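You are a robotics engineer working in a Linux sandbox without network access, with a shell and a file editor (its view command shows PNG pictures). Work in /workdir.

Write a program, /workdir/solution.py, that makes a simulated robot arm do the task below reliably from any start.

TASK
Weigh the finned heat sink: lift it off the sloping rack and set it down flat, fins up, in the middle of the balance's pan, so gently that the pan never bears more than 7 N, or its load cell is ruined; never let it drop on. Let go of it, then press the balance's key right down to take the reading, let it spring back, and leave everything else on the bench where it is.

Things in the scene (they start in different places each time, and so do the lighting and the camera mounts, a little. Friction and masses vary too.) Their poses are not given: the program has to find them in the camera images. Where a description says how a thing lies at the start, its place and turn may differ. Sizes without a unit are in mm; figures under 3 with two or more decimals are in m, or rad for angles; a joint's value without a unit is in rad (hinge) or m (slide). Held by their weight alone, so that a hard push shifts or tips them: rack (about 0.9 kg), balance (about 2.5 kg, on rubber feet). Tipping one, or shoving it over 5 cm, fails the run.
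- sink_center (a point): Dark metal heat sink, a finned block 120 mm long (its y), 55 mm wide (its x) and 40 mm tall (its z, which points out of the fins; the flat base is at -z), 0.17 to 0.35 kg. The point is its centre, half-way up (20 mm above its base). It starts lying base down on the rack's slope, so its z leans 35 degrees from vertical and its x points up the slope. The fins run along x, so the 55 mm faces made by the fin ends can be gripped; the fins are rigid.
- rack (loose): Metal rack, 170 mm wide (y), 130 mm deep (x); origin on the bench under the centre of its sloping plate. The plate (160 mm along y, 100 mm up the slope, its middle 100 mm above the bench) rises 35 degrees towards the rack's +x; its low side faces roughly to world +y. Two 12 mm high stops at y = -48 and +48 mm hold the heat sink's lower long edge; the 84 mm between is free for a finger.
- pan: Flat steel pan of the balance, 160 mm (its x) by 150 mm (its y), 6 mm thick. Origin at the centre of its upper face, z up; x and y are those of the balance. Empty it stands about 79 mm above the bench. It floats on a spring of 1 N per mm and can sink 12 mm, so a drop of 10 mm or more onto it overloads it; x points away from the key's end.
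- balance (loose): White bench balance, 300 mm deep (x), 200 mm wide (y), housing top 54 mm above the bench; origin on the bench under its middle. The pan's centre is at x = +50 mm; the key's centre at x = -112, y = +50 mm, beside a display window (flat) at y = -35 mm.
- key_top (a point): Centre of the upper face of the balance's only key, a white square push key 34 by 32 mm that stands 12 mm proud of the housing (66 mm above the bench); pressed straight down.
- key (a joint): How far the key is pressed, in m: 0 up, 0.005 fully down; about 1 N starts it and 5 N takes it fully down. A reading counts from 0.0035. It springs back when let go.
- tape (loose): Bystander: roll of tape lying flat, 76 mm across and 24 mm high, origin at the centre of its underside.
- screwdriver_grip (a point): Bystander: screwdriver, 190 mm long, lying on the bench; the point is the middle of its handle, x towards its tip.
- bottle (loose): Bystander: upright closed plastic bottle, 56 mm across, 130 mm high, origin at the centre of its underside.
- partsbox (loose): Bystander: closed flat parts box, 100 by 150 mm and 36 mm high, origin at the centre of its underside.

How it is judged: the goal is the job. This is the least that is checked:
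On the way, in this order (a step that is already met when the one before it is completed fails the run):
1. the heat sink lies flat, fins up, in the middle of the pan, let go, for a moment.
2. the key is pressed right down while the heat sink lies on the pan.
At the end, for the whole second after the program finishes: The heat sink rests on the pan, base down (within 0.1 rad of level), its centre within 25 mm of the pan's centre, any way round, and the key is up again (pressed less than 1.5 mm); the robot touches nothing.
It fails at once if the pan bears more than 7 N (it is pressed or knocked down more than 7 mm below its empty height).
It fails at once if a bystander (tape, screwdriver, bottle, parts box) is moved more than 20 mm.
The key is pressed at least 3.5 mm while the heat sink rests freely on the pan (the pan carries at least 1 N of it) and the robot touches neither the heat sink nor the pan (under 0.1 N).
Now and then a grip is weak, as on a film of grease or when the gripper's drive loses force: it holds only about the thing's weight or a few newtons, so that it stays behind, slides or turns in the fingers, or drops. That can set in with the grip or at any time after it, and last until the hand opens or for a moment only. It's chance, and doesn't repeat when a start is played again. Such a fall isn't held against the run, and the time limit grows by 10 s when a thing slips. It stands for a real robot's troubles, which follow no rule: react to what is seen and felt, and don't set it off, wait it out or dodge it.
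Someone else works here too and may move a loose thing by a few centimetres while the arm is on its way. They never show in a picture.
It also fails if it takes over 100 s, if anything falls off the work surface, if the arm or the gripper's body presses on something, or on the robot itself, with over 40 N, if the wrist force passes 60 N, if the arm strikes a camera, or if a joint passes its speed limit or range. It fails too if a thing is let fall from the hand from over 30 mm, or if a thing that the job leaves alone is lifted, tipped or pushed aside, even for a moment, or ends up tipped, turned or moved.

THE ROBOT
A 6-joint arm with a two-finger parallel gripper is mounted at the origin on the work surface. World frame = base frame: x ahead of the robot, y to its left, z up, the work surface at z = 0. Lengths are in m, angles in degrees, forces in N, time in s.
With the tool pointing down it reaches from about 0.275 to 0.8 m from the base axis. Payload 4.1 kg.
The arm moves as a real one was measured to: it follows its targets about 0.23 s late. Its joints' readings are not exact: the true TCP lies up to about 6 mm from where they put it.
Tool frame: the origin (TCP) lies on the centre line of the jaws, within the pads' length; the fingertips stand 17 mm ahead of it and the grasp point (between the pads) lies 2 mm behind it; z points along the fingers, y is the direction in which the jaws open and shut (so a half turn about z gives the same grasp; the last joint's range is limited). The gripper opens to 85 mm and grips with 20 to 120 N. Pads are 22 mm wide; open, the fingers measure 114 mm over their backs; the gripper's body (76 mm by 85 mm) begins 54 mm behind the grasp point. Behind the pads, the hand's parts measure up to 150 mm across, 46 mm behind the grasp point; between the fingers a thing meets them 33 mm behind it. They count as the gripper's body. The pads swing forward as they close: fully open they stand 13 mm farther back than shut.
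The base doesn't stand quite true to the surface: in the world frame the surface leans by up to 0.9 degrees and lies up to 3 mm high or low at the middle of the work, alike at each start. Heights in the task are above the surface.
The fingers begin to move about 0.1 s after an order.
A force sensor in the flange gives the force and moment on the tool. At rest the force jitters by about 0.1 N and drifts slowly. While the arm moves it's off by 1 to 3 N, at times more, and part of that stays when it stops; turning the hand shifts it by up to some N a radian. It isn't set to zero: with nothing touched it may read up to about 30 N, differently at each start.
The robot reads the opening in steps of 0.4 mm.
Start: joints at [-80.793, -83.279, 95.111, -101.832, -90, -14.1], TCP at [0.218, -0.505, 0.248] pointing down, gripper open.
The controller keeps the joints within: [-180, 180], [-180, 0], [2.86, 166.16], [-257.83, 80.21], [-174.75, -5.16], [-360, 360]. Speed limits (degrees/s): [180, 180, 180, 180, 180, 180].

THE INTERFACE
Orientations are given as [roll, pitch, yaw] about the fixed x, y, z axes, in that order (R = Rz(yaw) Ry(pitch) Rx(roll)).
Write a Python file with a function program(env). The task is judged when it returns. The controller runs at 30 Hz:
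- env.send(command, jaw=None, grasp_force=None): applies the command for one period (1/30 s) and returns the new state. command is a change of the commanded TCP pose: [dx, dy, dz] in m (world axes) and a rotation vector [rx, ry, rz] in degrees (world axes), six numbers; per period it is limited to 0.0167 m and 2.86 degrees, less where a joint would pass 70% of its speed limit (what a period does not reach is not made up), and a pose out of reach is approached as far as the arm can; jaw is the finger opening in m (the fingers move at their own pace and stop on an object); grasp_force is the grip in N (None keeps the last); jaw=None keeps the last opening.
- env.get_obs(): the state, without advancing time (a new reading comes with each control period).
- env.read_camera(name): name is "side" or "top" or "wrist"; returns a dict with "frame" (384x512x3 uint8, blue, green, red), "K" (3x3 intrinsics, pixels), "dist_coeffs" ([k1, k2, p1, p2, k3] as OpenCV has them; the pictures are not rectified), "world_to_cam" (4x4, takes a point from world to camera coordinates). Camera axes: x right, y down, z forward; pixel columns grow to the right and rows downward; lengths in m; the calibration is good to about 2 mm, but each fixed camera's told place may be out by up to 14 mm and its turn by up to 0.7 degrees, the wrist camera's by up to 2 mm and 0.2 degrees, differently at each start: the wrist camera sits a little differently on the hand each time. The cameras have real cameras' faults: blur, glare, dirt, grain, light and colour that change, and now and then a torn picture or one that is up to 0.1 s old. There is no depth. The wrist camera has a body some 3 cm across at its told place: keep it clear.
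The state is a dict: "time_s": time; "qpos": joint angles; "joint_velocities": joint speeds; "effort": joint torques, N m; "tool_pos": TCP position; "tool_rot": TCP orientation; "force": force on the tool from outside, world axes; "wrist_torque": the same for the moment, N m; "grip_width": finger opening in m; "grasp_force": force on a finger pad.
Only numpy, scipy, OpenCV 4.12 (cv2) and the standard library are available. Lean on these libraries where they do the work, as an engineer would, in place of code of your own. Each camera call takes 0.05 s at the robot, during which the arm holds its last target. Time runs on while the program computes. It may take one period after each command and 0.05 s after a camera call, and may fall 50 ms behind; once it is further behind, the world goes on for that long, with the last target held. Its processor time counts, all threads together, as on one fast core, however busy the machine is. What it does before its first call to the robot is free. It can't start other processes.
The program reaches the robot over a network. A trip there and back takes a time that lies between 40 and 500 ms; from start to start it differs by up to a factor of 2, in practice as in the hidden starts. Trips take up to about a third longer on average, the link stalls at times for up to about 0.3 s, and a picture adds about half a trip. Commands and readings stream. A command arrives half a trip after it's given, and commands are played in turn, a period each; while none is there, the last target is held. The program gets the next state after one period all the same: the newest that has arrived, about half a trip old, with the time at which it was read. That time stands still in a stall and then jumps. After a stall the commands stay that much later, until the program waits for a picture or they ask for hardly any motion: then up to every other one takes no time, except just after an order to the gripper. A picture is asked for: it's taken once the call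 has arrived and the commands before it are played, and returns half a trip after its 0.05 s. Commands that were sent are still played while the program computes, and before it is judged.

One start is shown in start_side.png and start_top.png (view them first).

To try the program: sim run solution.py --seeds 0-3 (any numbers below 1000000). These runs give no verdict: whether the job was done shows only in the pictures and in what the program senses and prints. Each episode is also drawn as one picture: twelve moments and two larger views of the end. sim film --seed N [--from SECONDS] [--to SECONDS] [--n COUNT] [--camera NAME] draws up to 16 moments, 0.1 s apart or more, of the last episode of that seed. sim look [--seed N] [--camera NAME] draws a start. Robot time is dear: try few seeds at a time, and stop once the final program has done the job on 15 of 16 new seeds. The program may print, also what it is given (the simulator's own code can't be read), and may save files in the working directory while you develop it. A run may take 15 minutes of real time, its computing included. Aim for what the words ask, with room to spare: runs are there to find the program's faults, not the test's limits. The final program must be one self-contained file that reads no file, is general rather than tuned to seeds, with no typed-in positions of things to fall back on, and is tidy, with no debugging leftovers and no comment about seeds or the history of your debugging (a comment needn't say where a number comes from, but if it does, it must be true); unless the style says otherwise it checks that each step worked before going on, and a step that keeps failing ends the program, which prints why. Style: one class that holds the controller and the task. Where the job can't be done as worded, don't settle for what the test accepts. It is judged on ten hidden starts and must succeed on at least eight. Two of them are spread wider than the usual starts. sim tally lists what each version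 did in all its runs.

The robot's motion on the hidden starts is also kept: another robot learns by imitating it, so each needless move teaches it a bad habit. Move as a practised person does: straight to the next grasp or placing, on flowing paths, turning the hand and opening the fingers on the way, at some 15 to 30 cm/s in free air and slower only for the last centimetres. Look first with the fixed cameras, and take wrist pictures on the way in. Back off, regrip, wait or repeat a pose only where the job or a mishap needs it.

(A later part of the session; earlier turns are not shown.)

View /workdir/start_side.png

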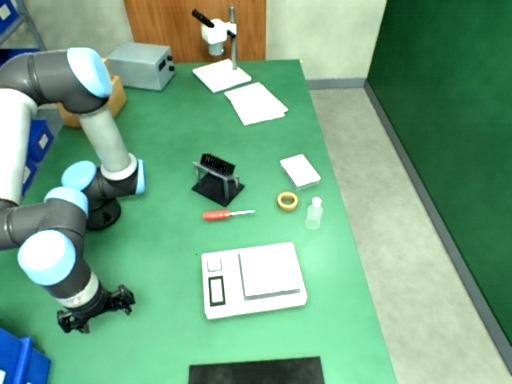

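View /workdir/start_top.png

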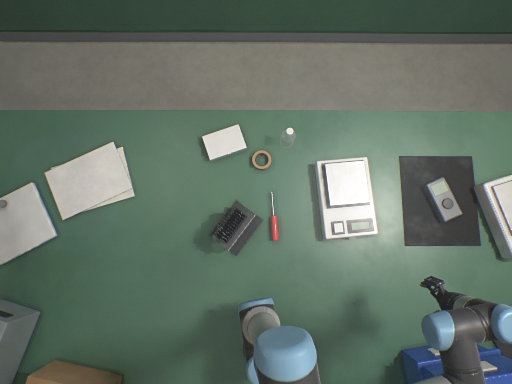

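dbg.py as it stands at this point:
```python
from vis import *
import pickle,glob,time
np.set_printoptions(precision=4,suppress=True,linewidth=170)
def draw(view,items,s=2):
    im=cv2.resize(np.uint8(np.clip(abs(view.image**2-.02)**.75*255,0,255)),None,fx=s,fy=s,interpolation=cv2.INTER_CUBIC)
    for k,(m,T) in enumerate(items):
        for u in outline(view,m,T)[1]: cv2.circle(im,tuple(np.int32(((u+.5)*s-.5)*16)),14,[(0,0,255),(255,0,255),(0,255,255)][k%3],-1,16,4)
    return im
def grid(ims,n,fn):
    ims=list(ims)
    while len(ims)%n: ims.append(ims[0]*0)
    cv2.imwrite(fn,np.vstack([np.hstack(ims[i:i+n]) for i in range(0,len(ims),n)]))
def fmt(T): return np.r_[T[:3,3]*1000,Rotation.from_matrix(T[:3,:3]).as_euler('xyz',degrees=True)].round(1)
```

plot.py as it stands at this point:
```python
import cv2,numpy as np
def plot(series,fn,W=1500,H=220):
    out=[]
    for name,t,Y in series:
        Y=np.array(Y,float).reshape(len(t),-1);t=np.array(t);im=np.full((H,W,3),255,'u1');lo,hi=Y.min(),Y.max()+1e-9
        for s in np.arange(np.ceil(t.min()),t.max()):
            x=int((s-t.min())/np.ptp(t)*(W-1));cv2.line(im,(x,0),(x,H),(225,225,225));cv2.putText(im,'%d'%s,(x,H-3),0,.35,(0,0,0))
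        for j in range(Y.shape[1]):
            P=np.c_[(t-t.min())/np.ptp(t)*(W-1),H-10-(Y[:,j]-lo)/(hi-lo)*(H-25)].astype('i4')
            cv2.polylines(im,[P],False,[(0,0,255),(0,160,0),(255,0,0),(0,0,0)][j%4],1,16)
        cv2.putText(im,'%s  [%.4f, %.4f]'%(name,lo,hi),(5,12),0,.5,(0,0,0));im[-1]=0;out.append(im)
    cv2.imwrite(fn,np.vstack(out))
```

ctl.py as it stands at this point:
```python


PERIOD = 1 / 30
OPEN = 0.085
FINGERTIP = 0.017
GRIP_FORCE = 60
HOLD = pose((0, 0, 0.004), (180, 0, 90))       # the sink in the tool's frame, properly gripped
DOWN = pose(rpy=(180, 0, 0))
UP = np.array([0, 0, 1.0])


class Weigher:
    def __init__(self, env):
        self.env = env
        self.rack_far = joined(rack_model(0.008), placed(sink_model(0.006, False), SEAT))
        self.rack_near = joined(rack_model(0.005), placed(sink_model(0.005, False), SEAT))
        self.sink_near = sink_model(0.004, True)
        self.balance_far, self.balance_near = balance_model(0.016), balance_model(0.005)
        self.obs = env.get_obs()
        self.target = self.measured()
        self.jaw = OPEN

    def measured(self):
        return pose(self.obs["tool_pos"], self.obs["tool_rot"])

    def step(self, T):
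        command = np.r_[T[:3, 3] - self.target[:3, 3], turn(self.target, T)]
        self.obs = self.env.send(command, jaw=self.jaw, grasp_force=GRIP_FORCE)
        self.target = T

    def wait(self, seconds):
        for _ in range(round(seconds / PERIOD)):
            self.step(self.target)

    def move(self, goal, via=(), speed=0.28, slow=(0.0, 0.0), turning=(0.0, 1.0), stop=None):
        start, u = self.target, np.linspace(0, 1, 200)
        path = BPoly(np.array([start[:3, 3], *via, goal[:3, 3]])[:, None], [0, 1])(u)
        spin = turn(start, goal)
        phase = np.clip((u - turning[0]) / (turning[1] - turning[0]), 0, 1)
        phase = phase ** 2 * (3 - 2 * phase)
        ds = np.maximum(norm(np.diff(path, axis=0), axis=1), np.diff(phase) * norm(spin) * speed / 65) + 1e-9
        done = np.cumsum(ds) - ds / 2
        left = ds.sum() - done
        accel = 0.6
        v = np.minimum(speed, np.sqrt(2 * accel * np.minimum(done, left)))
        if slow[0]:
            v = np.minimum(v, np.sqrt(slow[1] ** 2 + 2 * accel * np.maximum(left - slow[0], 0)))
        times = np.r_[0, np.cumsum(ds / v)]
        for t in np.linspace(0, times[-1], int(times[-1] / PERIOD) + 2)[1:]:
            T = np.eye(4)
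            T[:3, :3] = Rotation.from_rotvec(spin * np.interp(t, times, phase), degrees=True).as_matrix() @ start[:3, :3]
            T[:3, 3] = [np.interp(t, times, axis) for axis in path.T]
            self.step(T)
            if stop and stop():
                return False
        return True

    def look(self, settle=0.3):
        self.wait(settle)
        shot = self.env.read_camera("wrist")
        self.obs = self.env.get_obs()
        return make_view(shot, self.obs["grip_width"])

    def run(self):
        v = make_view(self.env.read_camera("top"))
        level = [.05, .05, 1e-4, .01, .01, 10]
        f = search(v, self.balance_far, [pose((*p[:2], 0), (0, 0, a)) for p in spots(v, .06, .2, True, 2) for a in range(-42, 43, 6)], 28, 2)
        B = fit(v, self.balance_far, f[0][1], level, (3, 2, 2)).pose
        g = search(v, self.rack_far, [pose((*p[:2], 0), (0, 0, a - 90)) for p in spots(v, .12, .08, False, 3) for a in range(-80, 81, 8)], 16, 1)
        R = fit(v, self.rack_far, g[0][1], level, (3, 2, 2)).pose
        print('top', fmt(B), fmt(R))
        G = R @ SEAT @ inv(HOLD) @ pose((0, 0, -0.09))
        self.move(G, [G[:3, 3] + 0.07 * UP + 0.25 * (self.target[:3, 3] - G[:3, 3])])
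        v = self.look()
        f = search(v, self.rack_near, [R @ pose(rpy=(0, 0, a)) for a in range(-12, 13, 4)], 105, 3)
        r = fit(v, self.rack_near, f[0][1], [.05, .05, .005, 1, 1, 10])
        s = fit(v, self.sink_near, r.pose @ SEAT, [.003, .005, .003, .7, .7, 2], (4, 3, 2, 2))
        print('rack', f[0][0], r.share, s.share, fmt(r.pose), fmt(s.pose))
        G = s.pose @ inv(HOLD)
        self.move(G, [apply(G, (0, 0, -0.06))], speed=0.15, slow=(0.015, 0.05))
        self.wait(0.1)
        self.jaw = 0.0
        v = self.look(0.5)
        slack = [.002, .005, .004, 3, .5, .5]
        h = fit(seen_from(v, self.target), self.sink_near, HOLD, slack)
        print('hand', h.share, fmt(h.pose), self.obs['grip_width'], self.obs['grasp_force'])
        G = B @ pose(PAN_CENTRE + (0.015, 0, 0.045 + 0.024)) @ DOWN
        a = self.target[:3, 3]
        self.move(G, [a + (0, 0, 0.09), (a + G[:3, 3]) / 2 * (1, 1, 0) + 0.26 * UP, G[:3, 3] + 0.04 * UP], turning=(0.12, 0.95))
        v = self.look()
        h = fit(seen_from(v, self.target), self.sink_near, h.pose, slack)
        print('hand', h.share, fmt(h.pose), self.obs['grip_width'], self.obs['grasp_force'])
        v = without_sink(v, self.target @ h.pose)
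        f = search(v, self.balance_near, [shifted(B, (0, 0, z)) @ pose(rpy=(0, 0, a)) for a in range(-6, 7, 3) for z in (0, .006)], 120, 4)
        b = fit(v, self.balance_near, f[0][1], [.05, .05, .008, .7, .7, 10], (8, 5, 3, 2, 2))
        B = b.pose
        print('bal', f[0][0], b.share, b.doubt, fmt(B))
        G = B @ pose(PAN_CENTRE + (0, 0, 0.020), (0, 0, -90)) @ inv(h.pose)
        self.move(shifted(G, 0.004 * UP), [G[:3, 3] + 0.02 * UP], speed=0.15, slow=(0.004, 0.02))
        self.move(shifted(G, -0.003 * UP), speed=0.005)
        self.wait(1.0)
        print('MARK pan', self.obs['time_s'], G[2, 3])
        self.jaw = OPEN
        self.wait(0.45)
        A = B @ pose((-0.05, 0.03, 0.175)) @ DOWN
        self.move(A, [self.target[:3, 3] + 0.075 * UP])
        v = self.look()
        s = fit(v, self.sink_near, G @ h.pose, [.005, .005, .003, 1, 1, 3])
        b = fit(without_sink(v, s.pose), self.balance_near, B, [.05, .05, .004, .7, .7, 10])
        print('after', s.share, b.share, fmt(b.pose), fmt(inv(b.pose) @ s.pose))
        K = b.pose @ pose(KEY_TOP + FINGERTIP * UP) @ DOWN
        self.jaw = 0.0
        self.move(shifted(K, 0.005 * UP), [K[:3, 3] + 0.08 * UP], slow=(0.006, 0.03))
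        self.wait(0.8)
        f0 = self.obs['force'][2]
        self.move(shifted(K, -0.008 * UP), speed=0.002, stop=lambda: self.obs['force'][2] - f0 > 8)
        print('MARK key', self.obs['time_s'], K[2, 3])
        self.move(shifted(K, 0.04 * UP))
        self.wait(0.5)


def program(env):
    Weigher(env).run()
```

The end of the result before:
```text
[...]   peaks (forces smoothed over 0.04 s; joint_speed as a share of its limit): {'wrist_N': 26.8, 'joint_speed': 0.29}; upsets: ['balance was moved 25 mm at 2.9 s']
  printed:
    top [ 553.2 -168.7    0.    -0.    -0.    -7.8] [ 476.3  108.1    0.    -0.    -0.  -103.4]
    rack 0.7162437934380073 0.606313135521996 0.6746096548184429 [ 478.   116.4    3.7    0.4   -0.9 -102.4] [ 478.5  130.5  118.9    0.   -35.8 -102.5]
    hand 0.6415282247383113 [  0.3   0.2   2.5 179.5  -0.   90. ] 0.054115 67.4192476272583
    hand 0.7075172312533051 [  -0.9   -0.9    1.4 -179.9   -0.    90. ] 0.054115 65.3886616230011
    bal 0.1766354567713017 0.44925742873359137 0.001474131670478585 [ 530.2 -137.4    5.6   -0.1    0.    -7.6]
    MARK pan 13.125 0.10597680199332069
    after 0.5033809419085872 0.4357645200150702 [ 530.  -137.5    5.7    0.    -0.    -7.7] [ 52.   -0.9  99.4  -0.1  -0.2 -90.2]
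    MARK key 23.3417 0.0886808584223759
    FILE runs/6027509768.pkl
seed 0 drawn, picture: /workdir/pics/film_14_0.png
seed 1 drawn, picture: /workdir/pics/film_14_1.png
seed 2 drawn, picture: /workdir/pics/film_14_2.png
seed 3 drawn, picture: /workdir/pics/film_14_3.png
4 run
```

```bash
cd /workdir; cat > v1.py <<'E'
from dbg import *
from plot import plot
import sys
fs=sys.argv[1:];S=[];ims=[]
for f in fs:
    d=pickle.load(open(f,'rb'));O=[o for _,_,o in d['log']];t=np.array([o['time_s'] for o in O]);z=np.array([o['tool_pos'][2] for o in O]);F=np.array([o['force'] for o in O])
    W=[p for p in d['pics'] if p['name']=='wrist']
    for a,b in ((W[2]['i'],W[3]['i']-35),(W[3]['i']+45,len(O))):
        zz=z[a:b]*1000;S.append((f+' Fz, z',t[a:b],np.c_[np.clip(F[a:b,2]-np.median(F[a:a+20,2]),-5,12),np.clip(zz-zz.min(),0,10)]))
    ims+=[p['frame'] for p in W[:4]]
    a=W[3]['i']+45;i=a+F[a:,2].argmax();print(np.c_[t,z*1000,F[:,2]-np.median(F[a:a+20,2])][i-45:i+9:3].T.round(2))
plot(S,'pics/p.png',H=200);grid(ims,4,'pics/z.png')
E
python3 v1.py runs/6031636365.pkl runs/6028259334.pkl runs/6026440897.pkl runs/6027509768.pkl
```

View /workdir/pics/p.png

View /workdir/pics/z.png

View /workdir/pics/film_14_0.png

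```text
[[22.61 22.71 22.86 22.95 23.05 23.14 23.24 23.32 23.38 23.48 23.64 23.76 23.86 23.87 23.96 24.06 24.06 24.33]
 [84.86 84.74 84.42 84.18 83.93 83.76 83.57 83.42 83.31 83.12 82.91 82.8  82.71 82.71 82.59 82.46 82.46 84.3 ]
 [ 3.55  3.58  3.82  4.09  4.61  4.38  4.72  4.73  4.7   4.96  8.77 11.48 13.8  14.07 16.87 19.68 19.68  3.56]]
[[21.87 21.98 22.08 22.13 22.22 22.31 22.45 22.55 22.62 22.7  22.85 22.97 23.06 23.16 23.23 23.38 23.47 23.57]
 [85.5  85.29 85.07 84.99 84.82 84.66 84.38 84.22 84.06 83.9  83.71 83.61 83.54 83.41 83.37 83.29 83.75 86.64]
 [ 3.87  3.67  3.82  3.79  4.11  4.08  4.34  4.69  4.93  4.96  8.44 11.48 13.72 16.32 17.78 19.51  7.42  1.49]]
[[20.99 21.17 21.27 21.39 21.51 21.61 21.71 21.81 21.88 21.98 22.05 22.15 22.32 22.42 22.52 22.58 22.68 22.82]
 [84.73 84.44 84.32 84.07 83.81 83.58 83.36 83.18 83.05 82.94 82.9  82.8  82.62 82.55 82.45 82.42 83.01 88.55]
 [ 3.33  3.94  3.86  3.97  4.26  4.37  4.92  4.81  5.92  8.13  9.59 11.99 15.98 17.78 19.84 20.63  6.26 -0.15]]
[[22.4  22.52 22.62 22.73 22.84 22.94 22.97 23.07 23.18 23.31 23.41 23.54 23.65 23.74 23.84 23.92 24.05 24.15]
 [85.31 85.07 84.89 84.66 84.45 84.27 84.2  84.02 83.78 83.57 83.45 83.31 83.18 83.08 82.96 82.9  83.77 87.7 ]
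 [ 3.62  3.88  4.08  4.27  4.16  4.79  4.6   4.58  5.16  7.17  9.99 13.76 16.98 19.59 22.68 24.64  4.21  0.32]]
```

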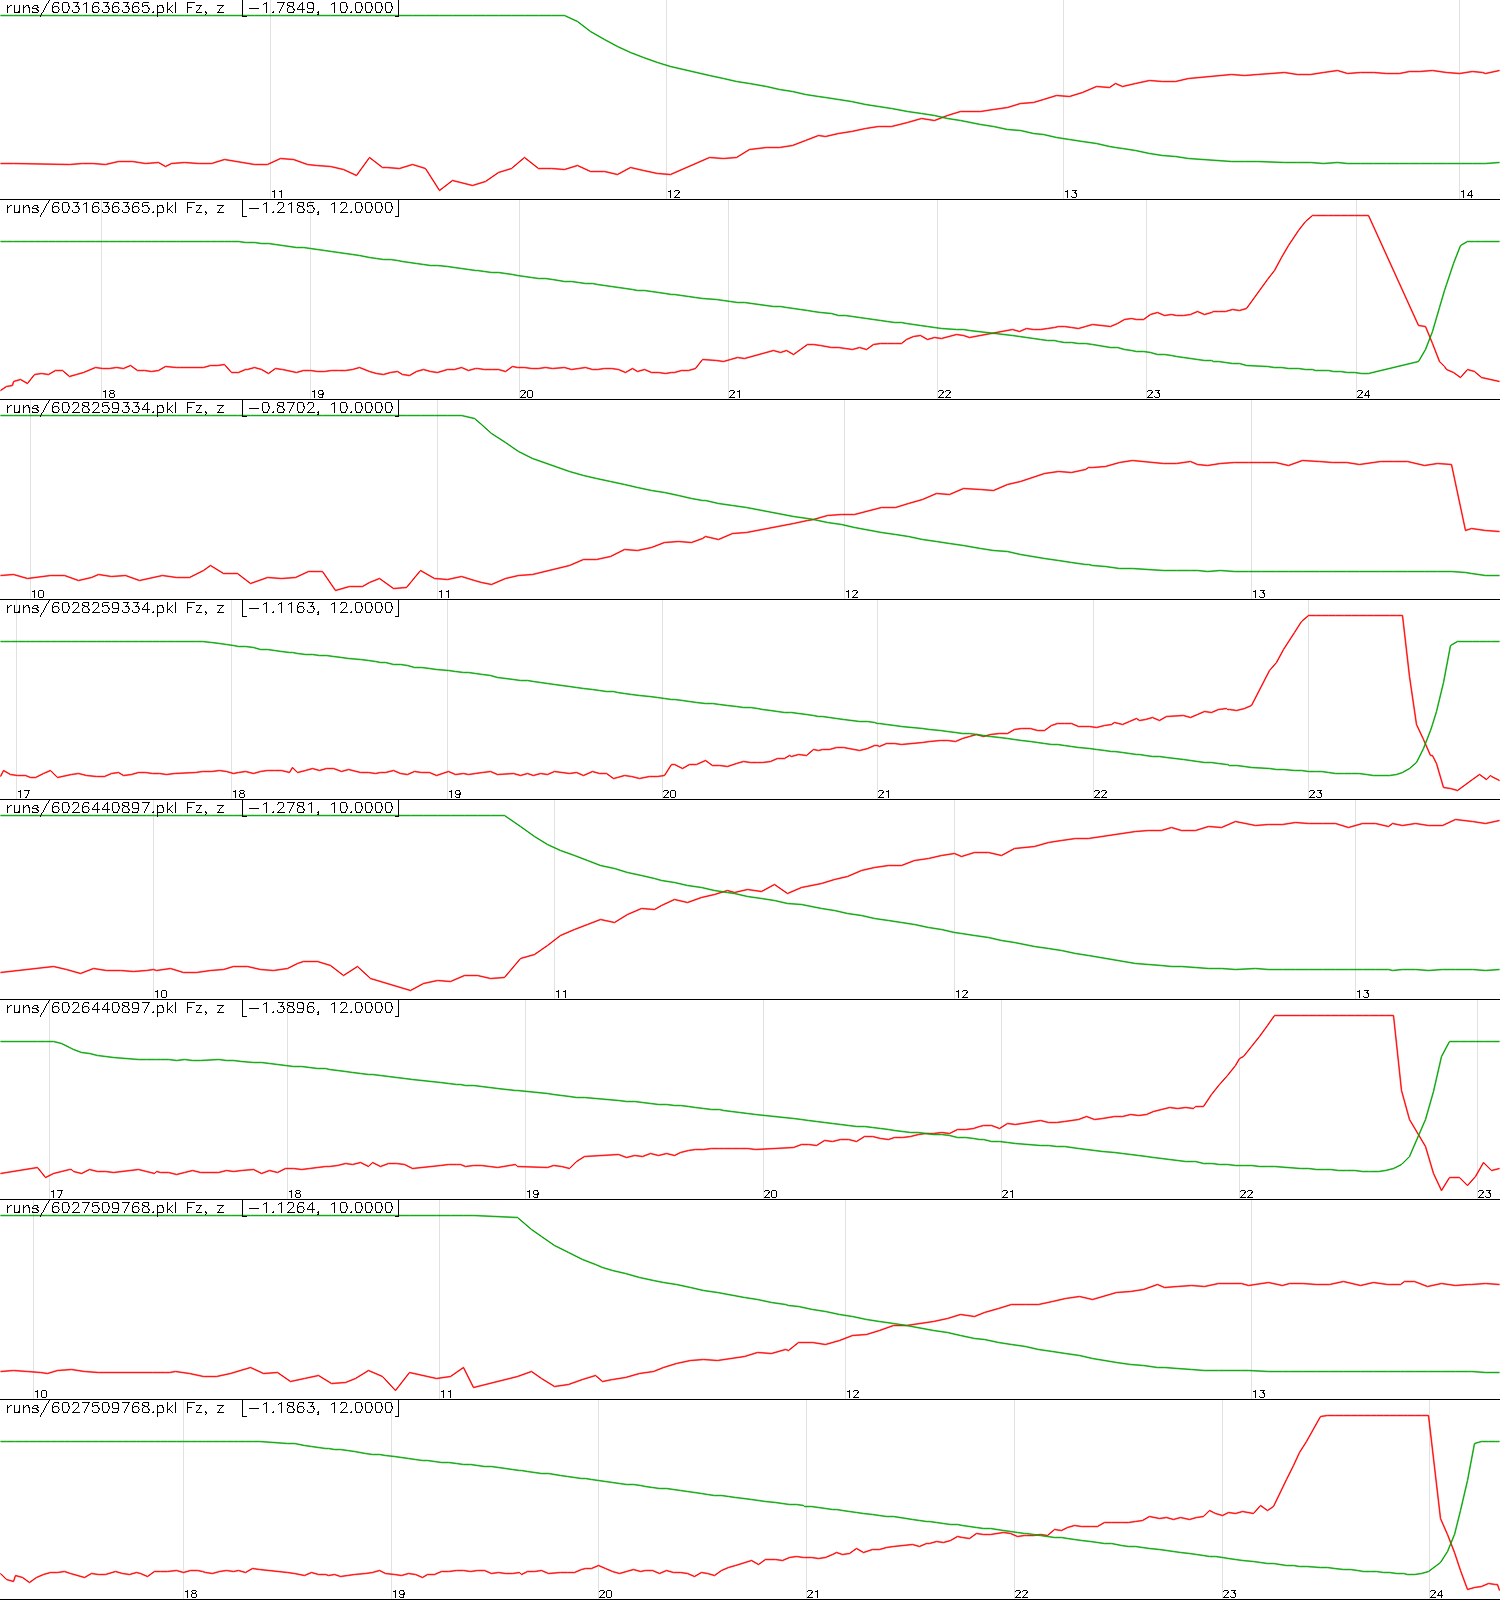

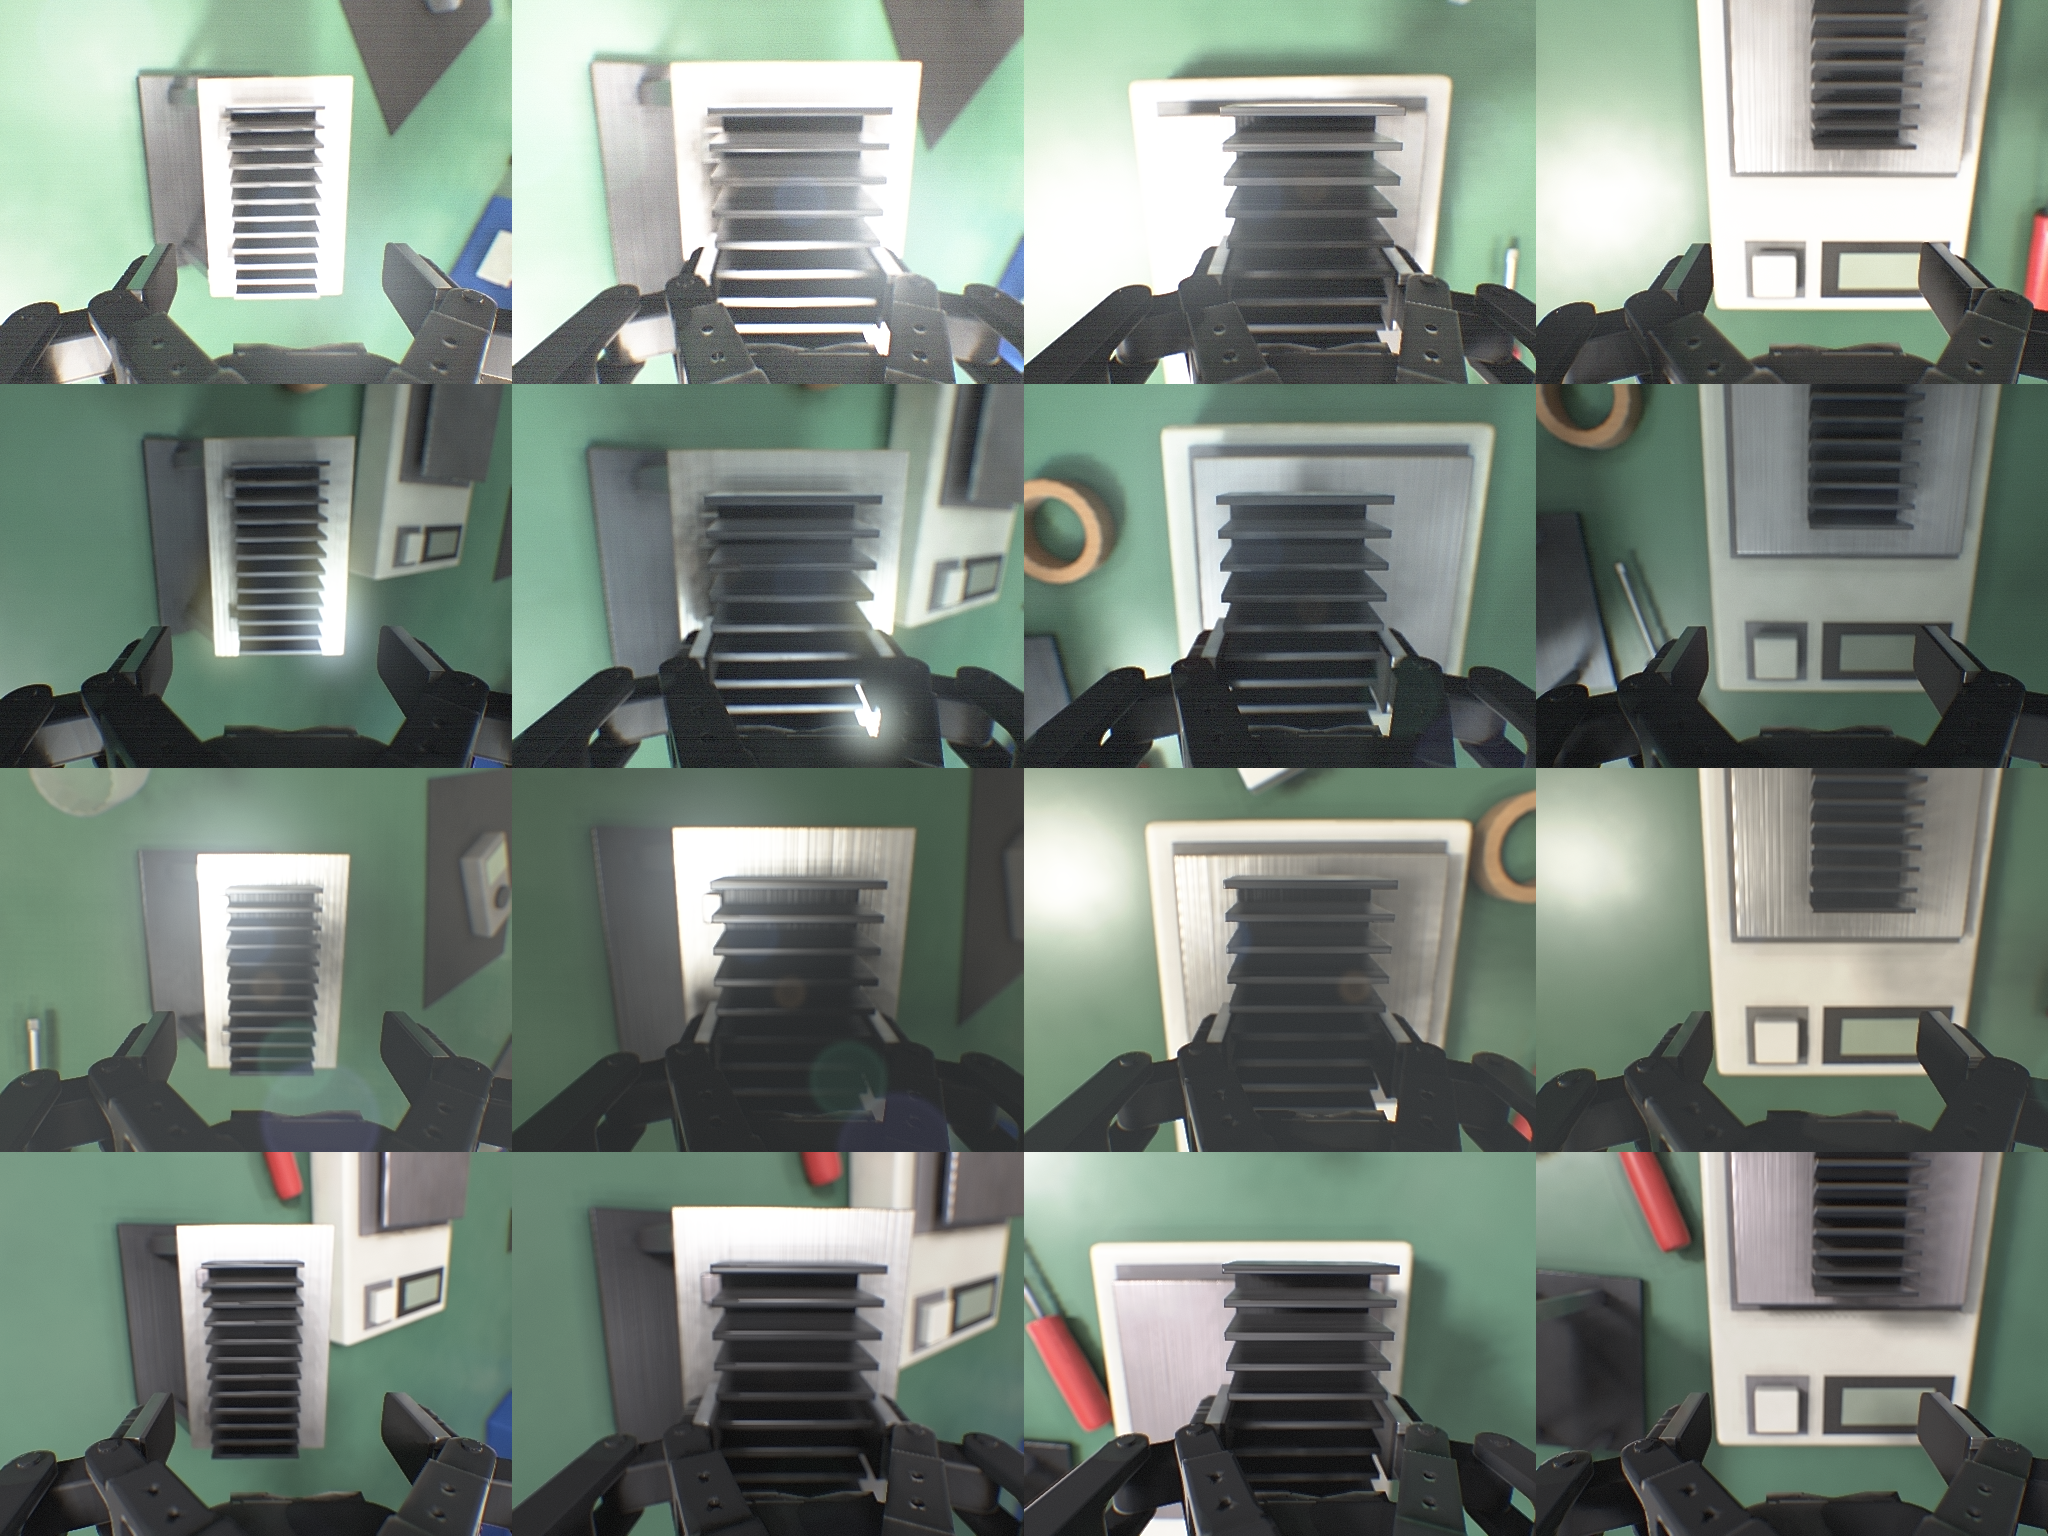

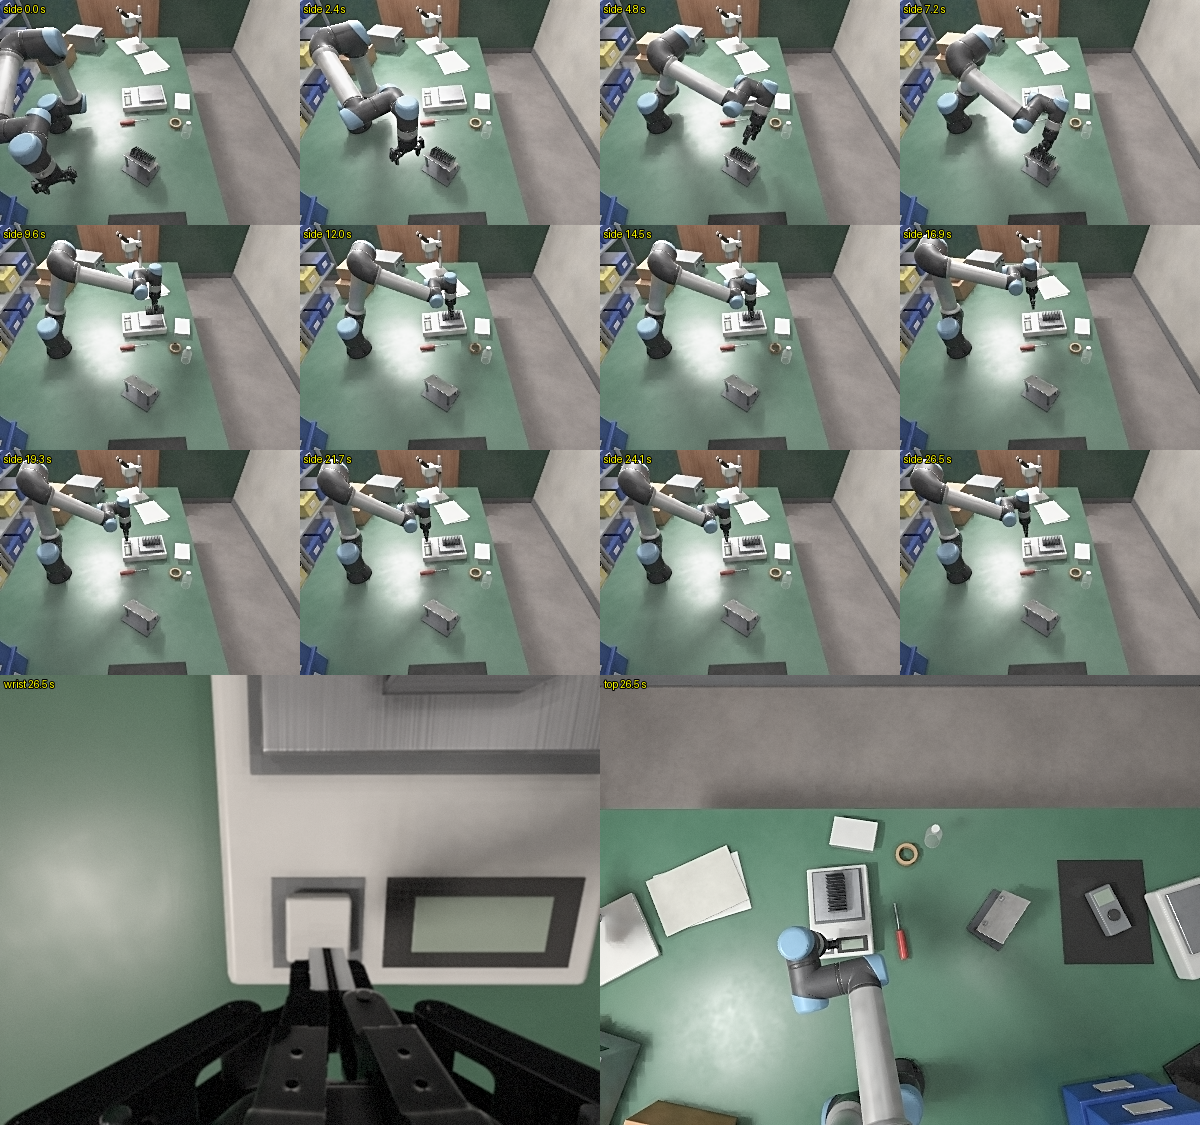

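```bash
cd /workdir; cat > v2.py <<'E'
from dbg import *
import sys
exec(open('ctl.py').read().split('class Weigher')[0])
c=pickle.load(open(sorted(glob.glob('data/cap*'))[0],'rb'));HE=c['wrist']['world_to_cam']@pose(c['obs']['tool_pos'],c['obs']['tool_rot'])
SK=sink_model(.004,True);BL=balance_model(.005);ims=[]
for f,B in zip(sys.argv[1:],[(548,199,5.4),(608,-166,-2),(582,202,-10),(530,-137.5,-7.7)]):
    d=pickle.load(open(f,'rb'));O=[o for _,_,o in d['log']];t=np.array([o['time_s'] for o in O]);z=np.array([o['tool_pos'][2] for o in O]);F=np.array([o['force'] for o in O])
    cmd=np.cumsum([c[:3] for c,_,_ in d['log']],0)+c['obs']['tool_pos']
    W=[p for p in d['pics'] if p['name']=='wrist'];print(f)
    for p in W:
        Tt=inv(p['world_to_cam'])@HE;print('  lag',(Tt[:3,3]-cmd[p['i']-1])*1e3,(p['obs']['tool_pos']-cmd[p['i']-1])*1e3,p['obs']['joint_velocities'].round(1))
    for p in W[1:3]:
        v=make_view(p,.054);Tt=inv(p['world_to_cam'])@HE
        h=fit(seen_from(v,Tt),SK,HOLD,[.002,.005,.004,3,.5,.5],(8,6,4,3,2,2));print('  hand',h.share,fmt(h.pose))
    b=fit(without_sink(v,Tt@h.pose),BL,pose((B[0]/1e3,B[1]/1e3,.005),(0,0,B[2])),[.05,.05,.008,.7,.7,10],(8,5,3,2,2));print('  bal',b.share,fmt(b.pose))
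    G = b.pose @ pose(PAN_CENTRE + (0, 0, 0.020), (0, 0, -90)) @ inv(h.pose)
    a=W[2]['i'];e=a+[j for _,j,_ in d['log'][a:]].index(OPEN);load=F[e-5:e,2].mean()-np.median(F[a:a+12,2])
    print('  pred',G[2,3]*1e3,'contact',z[e-5:e].mean()*1e3+load,'load',load)
    ims.append(draw(v,[(SK,Tt@h.pose)]));
    for u in outline(without_sink(v,Tt@h.pose),BL,b.pose)[1]: cv2.circle(ims[-1],tuple(np.int32(u*2+.5)),1,(255,0,255),-1)
grid(ims,2,'pics/z.png')
i=W[2]['i'];print(np.c_[t,cmd[:,2]*1e3,z*1e3][i:i+70:2].round(2).T)
E
python3 v2.py runs/6031636365.pkl runs/6028259334.pkl runs/6026440897.pkl runs/6027509768.pkl
```

View /workdir/pics/z.png

```text
runs/6031636365.pkl
  lag [-2.0903 -1.4587  1.5222] [-0.1244 -0.0883  0.1048] [ 0.2  0.2 -0.1  0.  -0.1  0.1]
  lag [0.2691 0.1936 0.5069] [0.2465 0.1377 0.5079] [ 0.   0.1  0.1  0.   0.1 -0. ]
  lag [-0.6644 -2.9671  2.7367] [-0.2364 -0.3082 -0.0667] [ 0.3  0.3  0.1 -0.3  0.1  0. ]
  lag [ 4.975  -0.8147 -0.6201] [ 0.6136 -0.1017 -0.0591] [ 0.2 -0.6  0.6 -0.   0.1  0.2]
  hand 0.4912854225070823 [  1.    0.5  -0.  179.    0.   89.9]
  hand 0.593666640660481 [  1.5   1.2  -1.  179.4  -0.   89.9]
  bal 0.5774093219718058 [548.4 198.6   4.6   0.1  -0.2   5.7]
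  pred 102.66973051633606 contact 103.27669966663142 load 6.012790421278057
runs/6028259334.pkl
  lag [-2.5163 -6.8436  2.836 ] [-0.4679 -1.2618  0.4893] [ 0.9  1.4 -1.2  0.4 -0.1  0.6]
  lag [ 0.7053 -0.2739  1.5019] [ 0.7161 -0.2701  1.4957] [ 0.  -0.   0.  -0.1  0.  -0. ]
  lag [-0.7974  1.3729  1.809 ] [-0.2246  0.2407 -0.0194] [-0.3  0.3 -0.  -0.2  0.1 -0.2]
  lag [ 2.6573 -0.8888 -0.1325] [ 0.4279 -0.1519 -0.0012] [-0.  -0.5  0.5 -0.1  0.  -0. ]
  hand 0.5177927752599241 [ -0.7  -0.2   3.2 178.7   0.   90. ]
  hand 0.6078203912662038 [ -0.5  -0.2   3.1 178.8   0.   90. ]
  bal 0.7751977808606741 [ 609.  -166.     5.1   -0.    -0.3   -1.8]
  pred 107.43544487483247 contact 110.20283001463778 load 6.997692743605112
runs/6026440897.pkl
  lag [-3.5221 -3.3867  2.3495] [-0.7731 -0.7247  0.4889] [ 0.7  1.  -0.9  0.2 -0.3  0.4]
  lag [0.1591 0.2406 0.5359] [0.1539 0.1076 0.3016] [-0.1  0.   0.  -0.   0.1  0. ]
  lag [-0.307  -2.6941  3.0766] [-0.1636 -0.1839 -0.0434] [ 0.1  0.1  0.1 -0.3  0.1  0.1]
  lag [ 2.6701 -1.1566 -0.1778] [ 0.3794 -0.1613 -0.0043] [ 0.2 -0.3  0.3  0.  -0.   0.2]
  hand 0.4882050934949667 [   0.3   -0.     3.6 -179.3   -0.    90. ]
  hand 0.5637016928501276 [ -0.7   0.    4.7 178.2   0.   90. ]
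  bal 0.8097769524848343 [582.8 202.2   3.1  -0.3  -0.4 -10. ]
  pred 107.19186884286336 contact 111.44811488455034 load 9.381721556895869
runs/6027509768.pkl
  lag [-1.324  -3.6788  1.575 ] [-0.2304 -0.6556  0.2747] [ 0.5  0.8 -0.6  0.2  0.1  0.4]
  lag [0.3785 0.2339 0.9969] [0.3784 0.2179 0.9847] [ 0.1 -0.1  0.  -0.1  0.  -0. ]
  lag [-0.6782  1.2685  1.56  ] [-0.196   0.201  -0.0619] [-0.1  0.2 -0.  -0.2  0.1 -0.2]
  lag [ 1.2726 -0.5743 -0.0503] [ 0.1979 -0.0866  0.004 ] [-0.1 -0.3  0.3  0.   0.  -0. ]
  hand 0.6522830893336891 [ -0.   -0.1   3.5 179.4  -0.   90. ]
  hand 0.7334995181455235 [  -0.1   -0.1    2.9 -179.8   -0.    90. ]
  bal 0.4540276761373671 [ 530.2 -137.4    5.5   -0.1    0.    -7.6]
  pred 107.47606033183797 contact 108.93643315808468 load 5.604165115391041
[[  9.92   9.98  10.03  10.03  10.09  10.16  10.32  10.35  10.42  10.48  10.57  10.63  10.7   10.77  10.82  10.89  10.99  11.06  11.08  11.19  11.25  11.32  11.38
   11.42  11.49  11.55  11.62  11.68  11.78  11.85  11.86  11.92  11.98  12.05  12.12]
 [147.74 146.47 144.07 140.41 135.71 130.5  124.72 119.52 115.61 113.64 112.38 111.09 109.97 109.65 109.32 109.   108.67 108.35 108.02 107.69 107.37 107.04 106.72
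  106.39 106.06 105.74 105.41 105.09 104.76 104.44 104.11 103.78 103.46 103.13 102.97]
 [147.82 147.76 147.77 147.77 147.75 147.75 147.74 147.69 147.38 146.64 145.11 142.82 139.62 135.59 131.57 126.79 120.53 117.43 116.46 113.12 111.9  110.85 110.1
  109.74 109.32 108.99 108.66 108.34 107.88 107.56 107.53 107.27 106.95 106.64 106.35]]
```

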